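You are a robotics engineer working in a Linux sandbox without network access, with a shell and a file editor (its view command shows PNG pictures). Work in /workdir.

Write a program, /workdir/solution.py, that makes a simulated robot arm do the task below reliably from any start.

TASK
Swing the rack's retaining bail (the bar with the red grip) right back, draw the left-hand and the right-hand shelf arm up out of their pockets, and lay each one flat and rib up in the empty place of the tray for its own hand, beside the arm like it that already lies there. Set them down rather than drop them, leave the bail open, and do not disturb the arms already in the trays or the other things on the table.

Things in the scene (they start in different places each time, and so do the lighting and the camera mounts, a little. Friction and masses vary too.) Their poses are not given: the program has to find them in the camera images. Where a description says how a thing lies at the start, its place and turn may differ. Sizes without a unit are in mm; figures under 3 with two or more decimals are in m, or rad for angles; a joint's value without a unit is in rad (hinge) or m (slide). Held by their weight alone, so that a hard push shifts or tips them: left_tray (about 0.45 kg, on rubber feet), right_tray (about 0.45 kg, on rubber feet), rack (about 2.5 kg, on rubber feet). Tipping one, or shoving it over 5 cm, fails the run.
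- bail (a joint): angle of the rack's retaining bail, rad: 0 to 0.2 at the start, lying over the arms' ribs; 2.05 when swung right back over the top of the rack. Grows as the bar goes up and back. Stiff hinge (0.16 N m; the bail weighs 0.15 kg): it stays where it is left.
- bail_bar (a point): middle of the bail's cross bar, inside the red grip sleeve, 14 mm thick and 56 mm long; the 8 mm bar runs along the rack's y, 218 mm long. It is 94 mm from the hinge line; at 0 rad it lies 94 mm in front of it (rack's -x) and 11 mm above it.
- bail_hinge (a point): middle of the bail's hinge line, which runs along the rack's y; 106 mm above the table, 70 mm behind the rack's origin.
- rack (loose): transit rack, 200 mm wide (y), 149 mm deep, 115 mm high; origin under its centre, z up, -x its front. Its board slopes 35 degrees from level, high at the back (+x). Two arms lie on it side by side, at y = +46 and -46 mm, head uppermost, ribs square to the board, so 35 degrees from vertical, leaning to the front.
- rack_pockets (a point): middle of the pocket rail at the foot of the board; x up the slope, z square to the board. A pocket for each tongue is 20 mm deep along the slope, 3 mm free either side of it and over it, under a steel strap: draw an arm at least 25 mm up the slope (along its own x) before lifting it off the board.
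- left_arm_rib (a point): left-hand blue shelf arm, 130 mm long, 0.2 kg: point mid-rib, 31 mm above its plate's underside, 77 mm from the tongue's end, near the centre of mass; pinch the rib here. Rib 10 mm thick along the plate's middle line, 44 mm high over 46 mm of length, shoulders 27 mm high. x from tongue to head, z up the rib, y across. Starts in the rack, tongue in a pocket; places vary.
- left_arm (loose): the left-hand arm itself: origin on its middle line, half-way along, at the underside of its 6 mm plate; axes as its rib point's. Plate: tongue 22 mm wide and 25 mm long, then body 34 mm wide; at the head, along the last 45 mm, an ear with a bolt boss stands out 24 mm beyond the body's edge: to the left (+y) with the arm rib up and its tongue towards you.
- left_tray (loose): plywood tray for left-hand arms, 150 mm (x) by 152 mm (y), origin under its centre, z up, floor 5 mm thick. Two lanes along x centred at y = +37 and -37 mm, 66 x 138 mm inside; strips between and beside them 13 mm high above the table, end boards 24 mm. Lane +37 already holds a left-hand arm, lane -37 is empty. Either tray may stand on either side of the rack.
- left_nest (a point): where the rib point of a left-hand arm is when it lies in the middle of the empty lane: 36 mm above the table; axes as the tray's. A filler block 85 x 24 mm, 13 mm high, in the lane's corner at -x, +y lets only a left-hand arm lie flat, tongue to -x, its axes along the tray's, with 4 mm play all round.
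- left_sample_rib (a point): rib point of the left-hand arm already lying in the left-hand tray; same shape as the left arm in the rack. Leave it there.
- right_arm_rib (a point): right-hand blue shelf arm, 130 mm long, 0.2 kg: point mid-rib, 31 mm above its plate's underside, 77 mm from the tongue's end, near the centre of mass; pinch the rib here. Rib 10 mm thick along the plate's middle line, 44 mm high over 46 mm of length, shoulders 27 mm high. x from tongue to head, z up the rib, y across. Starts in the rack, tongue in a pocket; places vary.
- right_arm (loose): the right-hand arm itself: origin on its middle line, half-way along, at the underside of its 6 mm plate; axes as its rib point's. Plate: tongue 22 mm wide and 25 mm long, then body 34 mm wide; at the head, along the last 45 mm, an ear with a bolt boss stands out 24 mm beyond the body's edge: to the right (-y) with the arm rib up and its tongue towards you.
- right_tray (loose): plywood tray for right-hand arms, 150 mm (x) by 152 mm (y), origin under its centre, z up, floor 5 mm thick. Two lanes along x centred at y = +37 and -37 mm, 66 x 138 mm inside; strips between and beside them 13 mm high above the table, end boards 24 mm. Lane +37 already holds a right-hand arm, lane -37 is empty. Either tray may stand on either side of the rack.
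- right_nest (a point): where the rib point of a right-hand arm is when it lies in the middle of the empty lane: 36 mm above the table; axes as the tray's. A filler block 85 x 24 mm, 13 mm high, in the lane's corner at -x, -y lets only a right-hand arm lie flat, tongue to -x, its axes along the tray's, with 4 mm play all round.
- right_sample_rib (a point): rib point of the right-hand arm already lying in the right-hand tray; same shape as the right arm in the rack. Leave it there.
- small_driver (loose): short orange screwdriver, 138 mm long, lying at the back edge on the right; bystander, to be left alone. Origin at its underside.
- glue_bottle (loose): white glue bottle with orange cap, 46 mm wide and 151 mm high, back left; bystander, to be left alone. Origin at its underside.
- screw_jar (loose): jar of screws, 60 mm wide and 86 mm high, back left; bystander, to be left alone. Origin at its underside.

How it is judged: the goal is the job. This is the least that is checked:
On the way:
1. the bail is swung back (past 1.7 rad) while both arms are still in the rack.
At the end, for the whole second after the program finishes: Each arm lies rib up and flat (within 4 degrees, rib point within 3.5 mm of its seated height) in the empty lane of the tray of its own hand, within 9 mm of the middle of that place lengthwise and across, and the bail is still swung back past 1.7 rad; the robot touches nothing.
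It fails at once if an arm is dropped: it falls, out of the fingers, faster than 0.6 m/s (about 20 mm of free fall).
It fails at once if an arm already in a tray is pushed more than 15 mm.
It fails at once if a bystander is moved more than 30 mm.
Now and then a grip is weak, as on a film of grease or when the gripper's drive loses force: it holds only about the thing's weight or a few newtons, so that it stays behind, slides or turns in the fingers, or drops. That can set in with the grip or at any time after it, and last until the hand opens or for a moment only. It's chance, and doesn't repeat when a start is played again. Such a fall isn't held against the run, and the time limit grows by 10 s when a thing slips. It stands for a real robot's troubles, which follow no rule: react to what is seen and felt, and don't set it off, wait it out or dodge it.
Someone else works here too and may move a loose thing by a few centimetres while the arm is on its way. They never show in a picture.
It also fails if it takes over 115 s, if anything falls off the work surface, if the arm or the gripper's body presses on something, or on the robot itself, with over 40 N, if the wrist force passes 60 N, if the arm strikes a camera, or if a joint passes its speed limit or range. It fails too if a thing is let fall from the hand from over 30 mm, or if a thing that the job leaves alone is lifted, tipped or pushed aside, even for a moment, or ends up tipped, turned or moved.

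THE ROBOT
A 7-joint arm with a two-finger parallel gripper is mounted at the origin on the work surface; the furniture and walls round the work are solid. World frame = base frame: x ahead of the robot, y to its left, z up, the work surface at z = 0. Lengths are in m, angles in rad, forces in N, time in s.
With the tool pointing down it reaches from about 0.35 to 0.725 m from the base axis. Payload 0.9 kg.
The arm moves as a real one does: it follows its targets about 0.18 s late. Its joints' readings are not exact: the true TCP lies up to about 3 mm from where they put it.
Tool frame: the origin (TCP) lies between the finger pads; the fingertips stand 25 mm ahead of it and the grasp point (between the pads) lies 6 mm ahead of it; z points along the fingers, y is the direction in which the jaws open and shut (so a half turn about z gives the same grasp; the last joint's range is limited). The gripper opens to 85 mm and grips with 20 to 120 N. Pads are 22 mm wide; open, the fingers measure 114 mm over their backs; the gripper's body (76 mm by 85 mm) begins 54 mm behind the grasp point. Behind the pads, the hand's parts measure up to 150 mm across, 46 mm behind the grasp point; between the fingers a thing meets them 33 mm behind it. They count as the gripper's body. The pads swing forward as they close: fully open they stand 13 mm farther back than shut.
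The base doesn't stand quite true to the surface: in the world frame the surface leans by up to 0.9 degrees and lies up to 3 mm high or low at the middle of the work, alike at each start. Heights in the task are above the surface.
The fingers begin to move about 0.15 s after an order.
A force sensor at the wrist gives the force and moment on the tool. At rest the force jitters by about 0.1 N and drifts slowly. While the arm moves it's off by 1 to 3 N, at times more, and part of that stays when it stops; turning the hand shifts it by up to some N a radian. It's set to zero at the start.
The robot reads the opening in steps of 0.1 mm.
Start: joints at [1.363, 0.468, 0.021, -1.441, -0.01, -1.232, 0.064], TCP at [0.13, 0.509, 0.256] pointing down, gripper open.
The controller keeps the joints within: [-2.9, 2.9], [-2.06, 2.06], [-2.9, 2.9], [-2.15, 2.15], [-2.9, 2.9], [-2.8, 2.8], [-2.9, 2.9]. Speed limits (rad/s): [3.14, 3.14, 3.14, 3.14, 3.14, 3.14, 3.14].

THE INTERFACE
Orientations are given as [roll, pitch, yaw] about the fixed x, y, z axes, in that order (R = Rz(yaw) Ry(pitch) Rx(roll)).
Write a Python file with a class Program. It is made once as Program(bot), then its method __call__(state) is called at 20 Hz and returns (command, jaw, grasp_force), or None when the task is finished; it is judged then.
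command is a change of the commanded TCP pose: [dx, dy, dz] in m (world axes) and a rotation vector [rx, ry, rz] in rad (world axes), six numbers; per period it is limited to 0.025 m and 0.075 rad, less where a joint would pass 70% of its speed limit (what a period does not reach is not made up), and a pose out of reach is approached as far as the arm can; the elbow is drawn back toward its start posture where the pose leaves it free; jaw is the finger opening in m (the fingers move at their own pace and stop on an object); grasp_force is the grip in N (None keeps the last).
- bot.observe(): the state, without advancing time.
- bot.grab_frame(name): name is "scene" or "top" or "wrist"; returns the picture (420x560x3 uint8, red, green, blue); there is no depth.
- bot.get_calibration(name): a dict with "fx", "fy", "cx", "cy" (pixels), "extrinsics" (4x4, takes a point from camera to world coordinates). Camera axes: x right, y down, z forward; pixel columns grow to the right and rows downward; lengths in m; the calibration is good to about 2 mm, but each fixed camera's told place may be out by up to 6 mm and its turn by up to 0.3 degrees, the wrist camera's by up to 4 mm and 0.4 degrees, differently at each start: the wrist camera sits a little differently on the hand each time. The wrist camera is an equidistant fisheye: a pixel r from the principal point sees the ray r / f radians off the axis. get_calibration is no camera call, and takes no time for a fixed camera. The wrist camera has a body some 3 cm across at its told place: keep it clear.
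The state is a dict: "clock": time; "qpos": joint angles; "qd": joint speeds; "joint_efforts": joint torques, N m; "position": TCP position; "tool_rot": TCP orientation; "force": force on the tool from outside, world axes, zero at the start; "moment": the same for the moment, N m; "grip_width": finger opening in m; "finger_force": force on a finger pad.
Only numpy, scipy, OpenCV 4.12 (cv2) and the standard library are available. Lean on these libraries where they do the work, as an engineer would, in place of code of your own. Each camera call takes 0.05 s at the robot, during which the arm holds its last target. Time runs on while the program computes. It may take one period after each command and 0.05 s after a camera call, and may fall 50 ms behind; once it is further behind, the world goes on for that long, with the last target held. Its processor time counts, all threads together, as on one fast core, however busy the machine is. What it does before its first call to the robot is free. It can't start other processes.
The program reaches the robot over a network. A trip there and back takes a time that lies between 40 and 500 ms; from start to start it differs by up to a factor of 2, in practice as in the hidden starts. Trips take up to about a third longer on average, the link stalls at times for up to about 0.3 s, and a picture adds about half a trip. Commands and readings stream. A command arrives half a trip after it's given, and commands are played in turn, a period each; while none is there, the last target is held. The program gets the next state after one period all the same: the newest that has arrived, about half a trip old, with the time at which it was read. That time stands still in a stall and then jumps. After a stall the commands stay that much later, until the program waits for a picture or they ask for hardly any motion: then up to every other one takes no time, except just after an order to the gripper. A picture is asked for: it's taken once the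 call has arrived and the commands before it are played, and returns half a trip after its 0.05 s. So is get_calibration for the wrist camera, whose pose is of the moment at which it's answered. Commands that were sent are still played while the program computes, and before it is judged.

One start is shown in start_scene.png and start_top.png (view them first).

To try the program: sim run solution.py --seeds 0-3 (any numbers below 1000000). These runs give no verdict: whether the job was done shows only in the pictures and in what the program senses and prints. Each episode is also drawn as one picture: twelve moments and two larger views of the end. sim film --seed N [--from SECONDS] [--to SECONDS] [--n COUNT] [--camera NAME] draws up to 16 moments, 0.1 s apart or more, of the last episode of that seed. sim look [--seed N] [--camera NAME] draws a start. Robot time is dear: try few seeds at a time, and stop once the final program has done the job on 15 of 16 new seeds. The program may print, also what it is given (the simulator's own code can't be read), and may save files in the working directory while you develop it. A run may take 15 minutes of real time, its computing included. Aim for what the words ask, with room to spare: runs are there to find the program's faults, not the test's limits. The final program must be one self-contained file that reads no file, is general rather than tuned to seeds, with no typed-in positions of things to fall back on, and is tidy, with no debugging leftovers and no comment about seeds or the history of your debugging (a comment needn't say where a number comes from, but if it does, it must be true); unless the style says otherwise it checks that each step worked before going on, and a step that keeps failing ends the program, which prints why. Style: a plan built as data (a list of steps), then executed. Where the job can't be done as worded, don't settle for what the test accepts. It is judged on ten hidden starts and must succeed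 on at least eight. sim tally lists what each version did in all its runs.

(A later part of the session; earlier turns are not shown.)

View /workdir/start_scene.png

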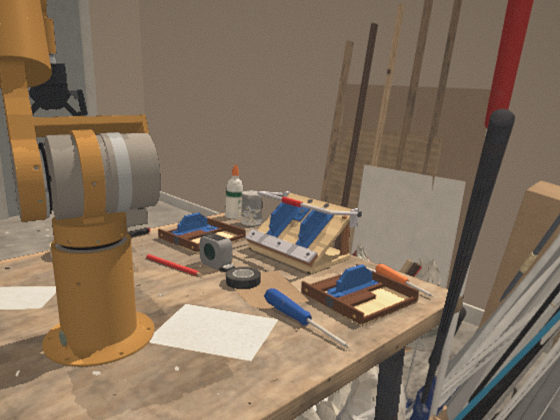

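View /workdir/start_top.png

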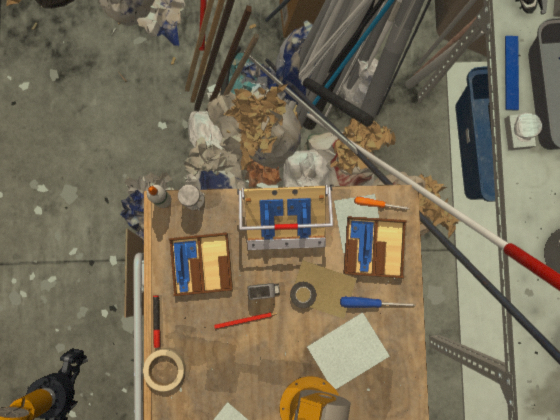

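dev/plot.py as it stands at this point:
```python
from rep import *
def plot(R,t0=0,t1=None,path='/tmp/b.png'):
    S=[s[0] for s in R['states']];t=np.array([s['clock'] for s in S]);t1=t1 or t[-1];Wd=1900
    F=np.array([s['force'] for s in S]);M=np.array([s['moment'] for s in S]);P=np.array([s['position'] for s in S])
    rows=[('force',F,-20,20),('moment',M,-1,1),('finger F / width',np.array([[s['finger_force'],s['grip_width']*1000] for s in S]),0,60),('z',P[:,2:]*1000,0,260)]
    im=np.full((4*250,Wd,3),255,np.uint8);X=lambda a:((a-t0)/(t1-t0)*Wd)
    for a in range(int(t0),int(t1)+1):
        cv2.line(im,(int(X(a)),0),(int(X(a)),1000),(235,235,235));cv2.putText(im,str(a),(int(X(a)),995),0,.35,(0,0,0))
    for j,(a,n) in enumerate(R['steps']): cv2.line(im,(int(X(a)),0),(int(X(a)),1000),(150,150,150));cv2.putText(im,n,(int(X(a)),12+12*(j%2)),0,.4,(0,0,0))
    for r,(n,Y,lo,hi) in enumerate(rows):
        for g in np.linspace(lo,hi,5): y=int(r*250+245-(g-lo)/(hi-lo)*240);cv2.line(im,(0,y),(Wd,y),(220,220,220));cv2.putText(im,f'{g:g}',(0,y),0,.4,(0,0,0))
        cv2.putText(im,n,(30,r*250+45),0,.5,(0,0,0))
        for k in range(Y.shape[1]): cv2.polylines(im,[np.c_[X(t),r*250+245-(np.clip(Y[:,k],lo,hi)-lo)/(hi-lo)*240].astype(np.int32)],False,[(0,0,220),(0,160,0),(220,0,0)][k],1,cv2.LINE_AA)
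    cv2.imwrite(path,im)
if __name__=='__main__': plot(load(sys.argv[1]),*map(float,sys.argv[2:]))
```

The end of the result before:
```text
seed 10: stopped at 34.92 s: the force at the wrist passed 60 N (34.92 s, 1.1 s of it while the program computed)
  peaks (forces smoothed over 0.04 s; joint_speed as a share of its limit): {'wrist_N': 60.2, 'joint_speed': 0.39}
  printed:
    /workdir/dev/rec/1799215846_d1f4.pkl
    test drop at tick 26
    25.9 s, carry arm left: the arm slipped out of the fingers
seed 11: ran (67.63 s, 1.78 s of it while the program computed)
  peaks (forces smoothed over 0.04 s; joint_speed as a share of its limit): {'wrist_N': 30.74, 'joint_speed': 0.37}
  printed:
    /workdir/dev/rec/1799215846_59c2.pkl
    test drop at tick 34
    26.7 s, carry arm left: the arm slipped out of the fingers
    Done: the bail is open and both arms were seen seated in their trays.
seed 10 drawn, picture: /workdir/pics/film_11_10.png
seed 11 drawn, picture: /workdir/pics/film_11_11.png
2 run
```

```bash
cd /workdir && python3 dev/rep.py dev/rec/*59c2.pkl | sed -n '13,45p'; cp /tmp/a.png /tmp/c.png;  python3 dev/rep.py dev/rec/*d1f4.pkl; python3 dev/plot.py dev/rec/*d1f4.pkl 18 36; sim film --seed 10 --from 24 --to 35 --n 16
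```

View /tmp/a.png

View /tmp/b.png

View /tmp/c.png

```text
  18.8 grip arm left          F 14.3 q4 -2.05
  22.0 draw arm left          F 13.1 q4 -2.05
          4 AL     0.99  78 [490.6  48.4  78.6  -1.4 -36.9  -1.8] inhand [  2.1  -0.2 -41.9  -0.1 -21.    0.2]
  24.1 carry arm left         F 3.8 q4 -1.96
  26.7 search for arm left    F 1.9 q4 -1.79
          5 FINGER 0.94  93 [-3.8  1.6 -0.8] 
          5 AL     1.00  99 [ 426.5 -100.6   -0.3   -1.5   -0.6   -8.1] 
  30.2 find arm left          F 1.9 q4 -1.92
          6 FINGER 0.95  94 [-4.   1.6 -0.4] 
          6 AL     1.00  97 [ 426.1 -100.2   -1.    -1.5    0.1   -8. ] 
  32.3 grip arm left          F 35.5 q4 -1.92
  35.4 draw arm left          F 23.4 q4 -1.91
          7 AL     1.00  69 [ 425.5 -100.2    5.2   -1.5   -2.1   -7.8] inhand [-13.   -0.2 -42.6  -0.1  -2.1   0.1]
  36.9 carry arm left         F 4.0 q4 -1.91
  38.4 align arm left         F 3.2 q4 -1.78
          8 AL     0.93  64 [ 410.8 -243.7   67.4    0.     0.3   -3.9] inhand [-13.1  -0.2 -42.7  -0.1  -1.8   0.2]
          8 TL     0.95 174 [ 421.8 -197.6    1.5   -1.1   -0.3   -6.9] 
          9 AL     1.00  69 [ 416.  -246.2   33.6   -1.2   -1.5   -6.8] inhand [-12.8  -0.2 -42.6  -0.1  -3.    0.3]
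          9 TL     0.94 148 [ 421.5 -196.8    1.2   -1.    -0.1   -6.8] 
  42.3 set arm down left      F 2.3 q4 -1.73
  43.7 check arm left         F 11.9 q4 -1.73
         10 FINGER 0.95  94 [-4.1  1.7 -0.6] 
         10 TL     0.98 239 [ 422.  -196.8    2.3   -1.3   -0.3   -6.9] 
         10 AL     1.00  99 [ 418.1 -245.9    7.1   -1.     0.    -7.6] 
  46.4 find arm right         F 3.6 q4 -2.02
         11 FINGER 0.95  94 [-4.1  1.6 -0.6] 
         11 AR     1.00 119 [468.5 143.   55.5  -0.5 -35.2  -2.2] 
  49.4 grip arm right         F 2.9 q4 -2.04
  53.3 draw arm right         F 4.4 q4 -2.02
         12 AR     1.00  78 [494.5 142.   77.5  -0.9 -37.   -1.9] inhand [  1.3  -0.5 -42.   -0.4 -19.4   0.2]
  55.4 carry arm right        F 3.0 q4 -1.94
  57.7 align arm right        F 3.0 q4 -1.45
         13 AR     1.00  78 [387.  308.2  67.4   0.    0.    0. ] inhand [  1.2  -0.5 -41.9  -0.4 -19.4   0.3]
   0.1 survey                 F 0.1 q4 -1.44
   0.2 find bail              F 2.3 q4 -1.78
          1 FINGER 0.93  90 [-2.6 -2.   1. ] 
          1 RACK   0.87 328 [471.3  84.1   0.6  -0.2  -0.4  -7.6] 0.137
   5.5 grip bail              F 1.2 q4 -1.82
   9.0 swing bail             F 12.2 q4 -1.82
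  12.8 check bail             F 2.0 q4 -1.3
          2 FINGER 0.92  89 [-2.6 -2.   1. ] 
          2 RACK   0.88 370 [470.1  84.1   2.2  -1.   -0.4  -7.6] 2.052
  15.7 find arm left          F 2.5 q4 -2.0
          3 FINGER 0.93  90 [-2.7 -1.9  0.7] 
          3 AL     0.99  98 [460.4  40.9  57.9  -0.9 -35.4  -7.3] 
  18.8 grip arm left          F 10.1 q4 -2.05
  21.8 draw arm left          F 9.9 q4 -2.05
          4 AL     1.00  78 [484.3  37.7  76.4  -0.9 -37.4  -7.1] inhand [  0.9  -0.1 -44.4   0.2 -22.8   0.1]
  23.8 carry arm left         F 3.2 q4 -1.96
  25.9 search for arm left    F 3.3 q4 -1.68
          5 FINGER 0.90  88 [-3.  -1.9  0.2] 
          5 AL     0.99  86 [ 336.7   30.6    0.1    1.5    0.4 -108.9] 
  29.6 find arm left          F 2.4 q4 -1.97
          6 FINGER 0.94  91 [-3.1 -1.9  1.4] 
          6 AL     0.99  92 [ 338.4   30.4   -2.1    1.1    0.7 -108.5] 
  33.2 grip arm left          F 1.6 q4 -2.01
picture: /workdir/pics/part_0_10.png
```

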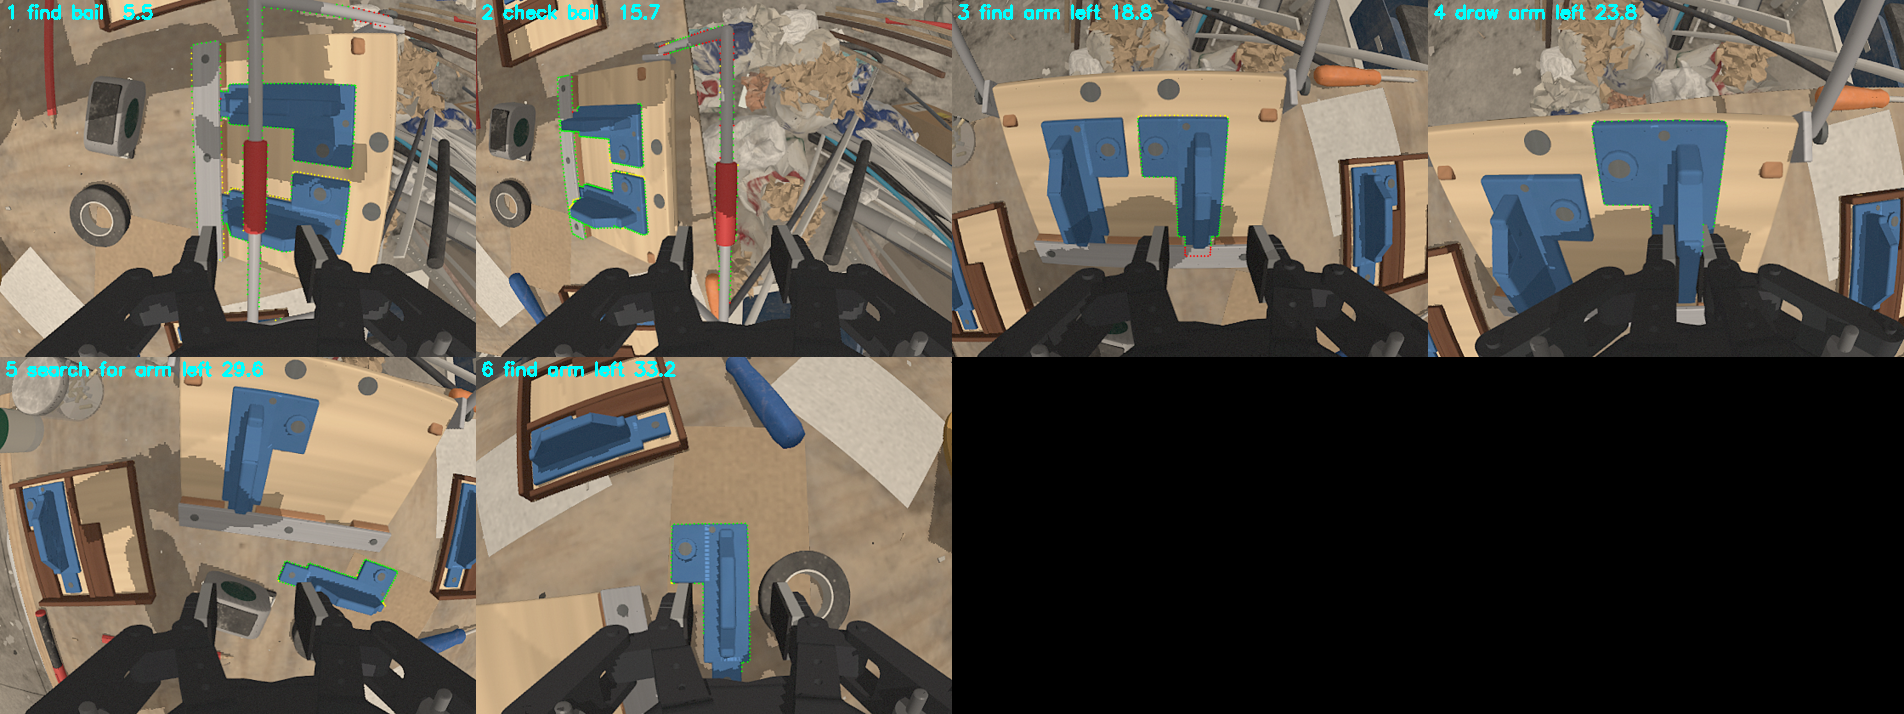

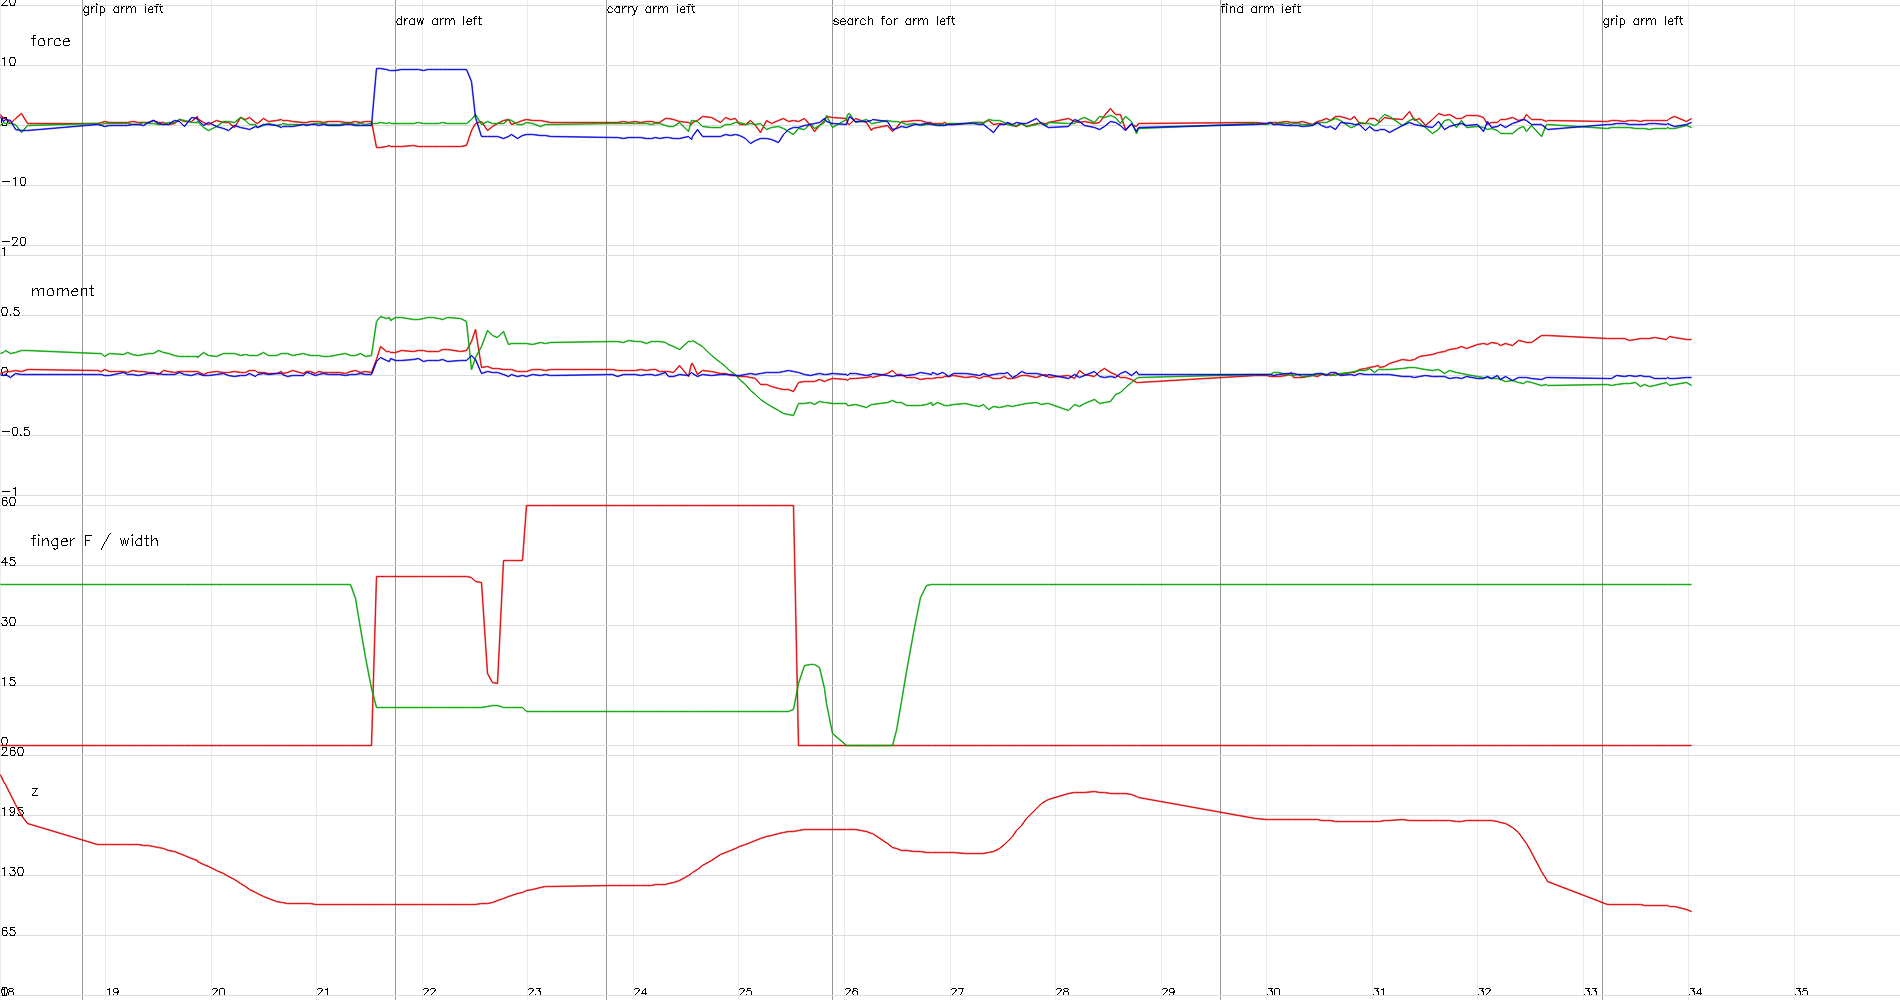

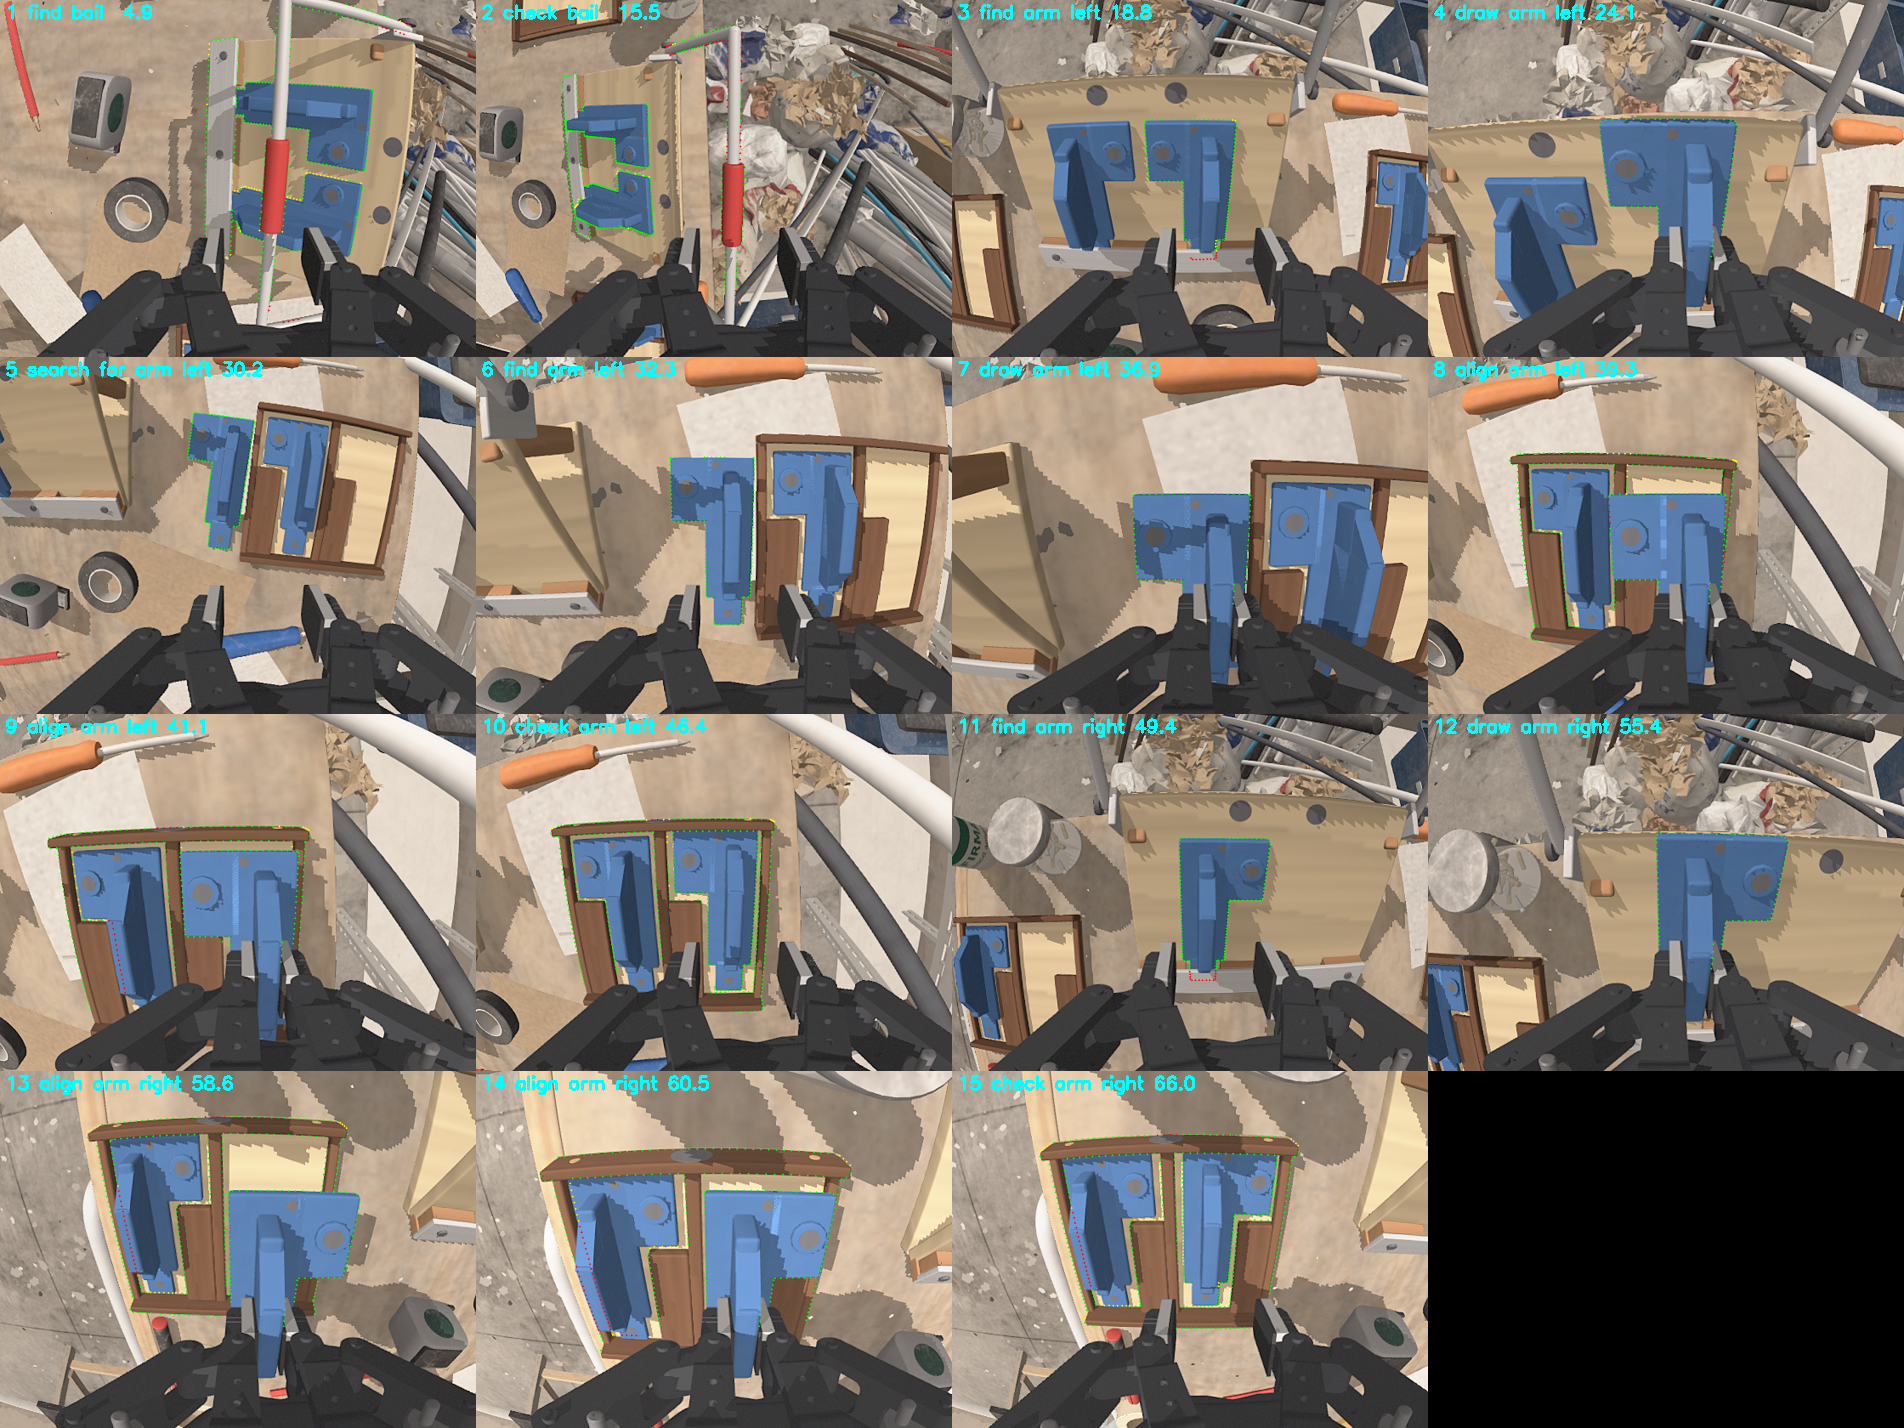

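View /workdir/pics/film_11_10.png

View /workdir/pics/part_0_10.png

```bash
cd /workdir && python3 dev/plot.py dev/rec/*59c2.pkl 30 46; sim tally
```

View /tmp/b.png

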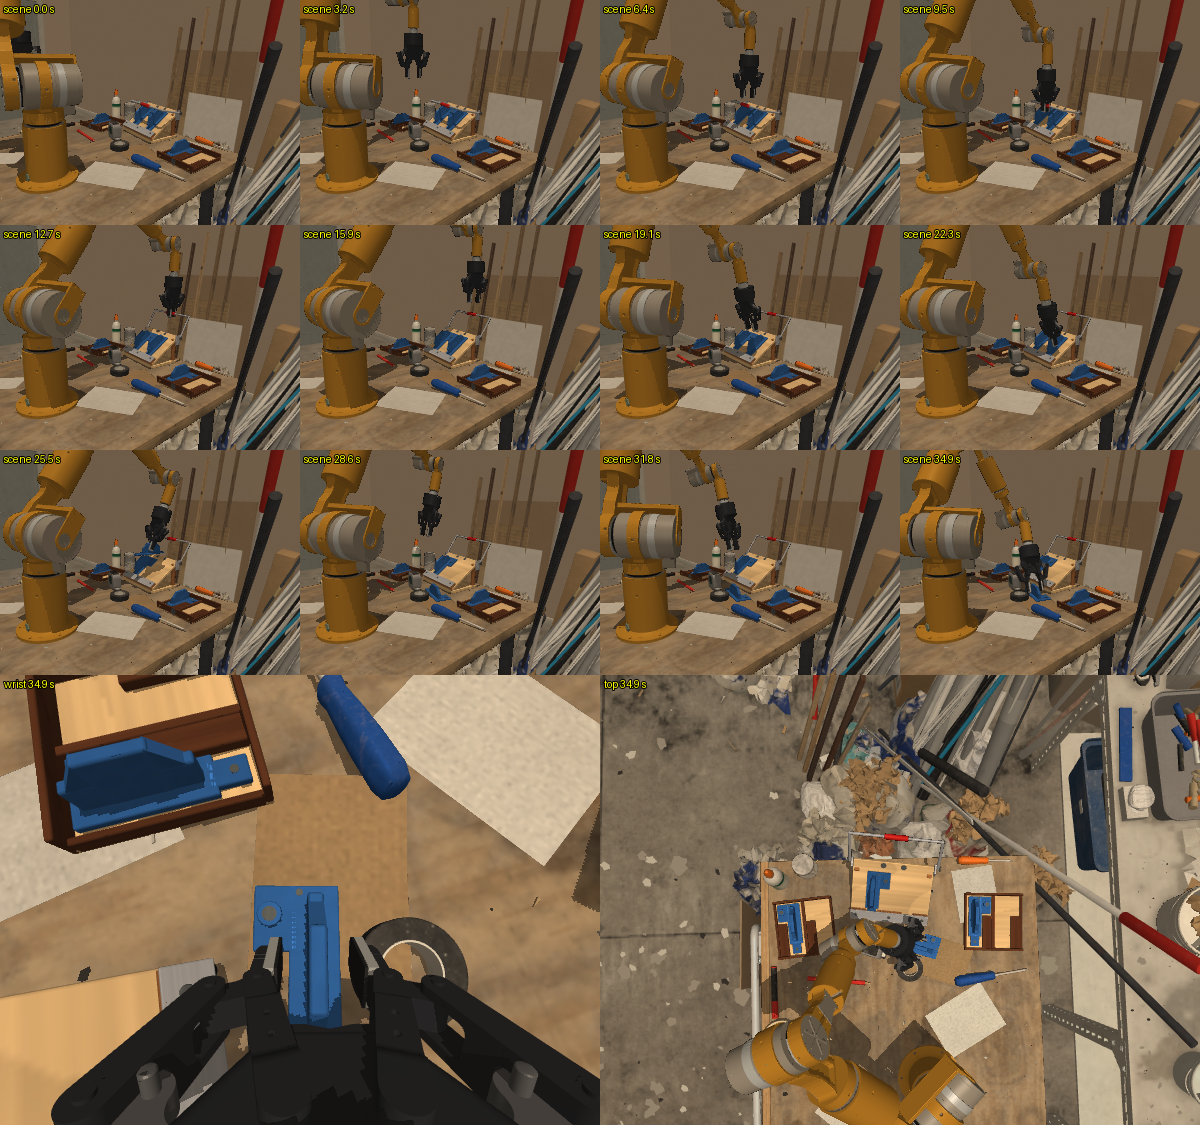

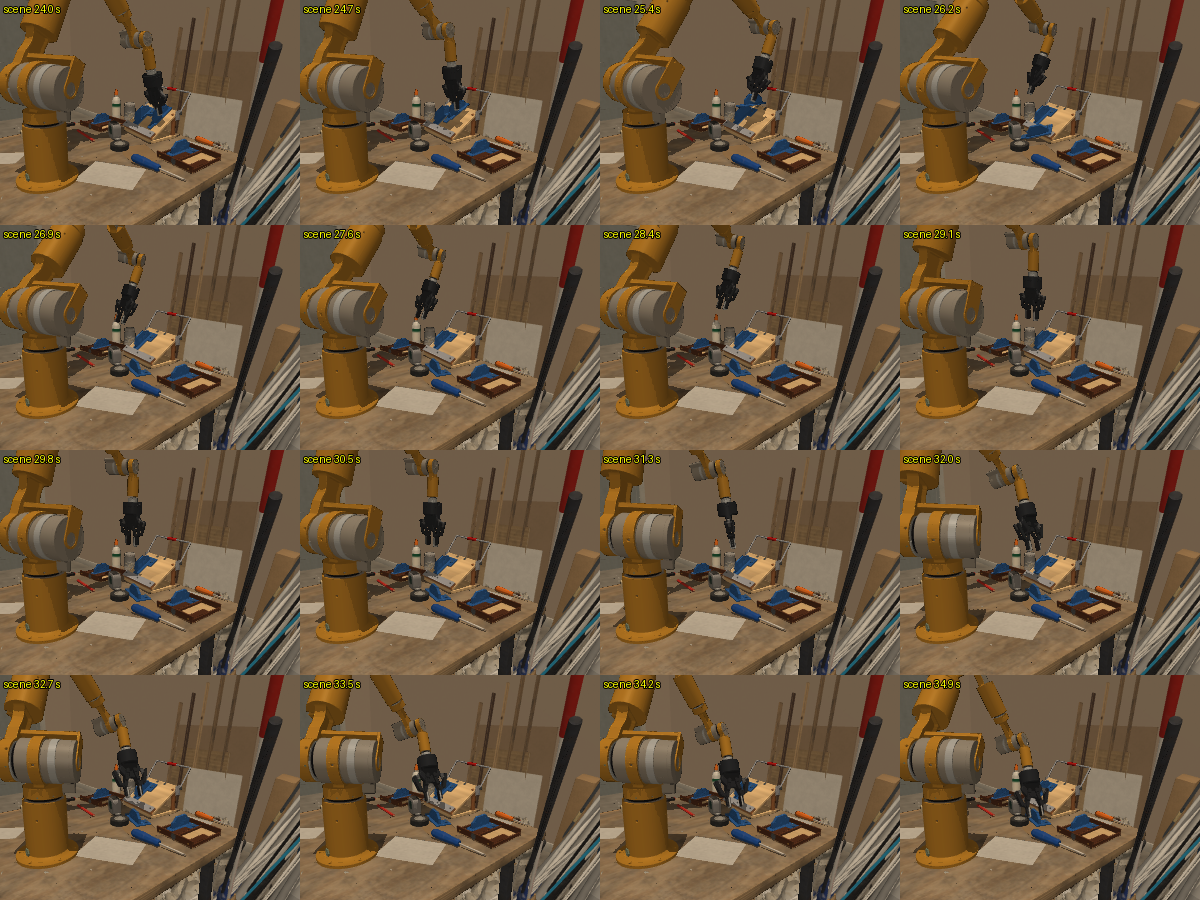

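```text
version 1, dev/p0.py: 1 runs, on seeds 0; peak wrist force 1 N, highest fall 0 mm, largest shift of a thing to be left alone 0 mm
version 2, dev/probe.py: 1 runs, on seeds 0; peak wrist force 1 N, highest fall 0 mm, largest shift of a thing to be left alone 0 mm
version 3, dev/dbg.py: 1 runs, on seeds 0; peak wrist force 14 N, highest fall 0 mm, largest shift of a thing to be left alone 0 mm
version 4, dev/dbg.py: 6 runs, on seeds 1-6; peak wrist force 32 N, highest fall 2 mm, largest shift of a thing to be left alone 1 mm
version 5, dev/dbg.py: 2 runs, on seeds 10-11; peak wrist force 60 N, highest fall 74 mm, largest shift of a thing to be left alone 2 mm
The program as it stands hasn't run.
```

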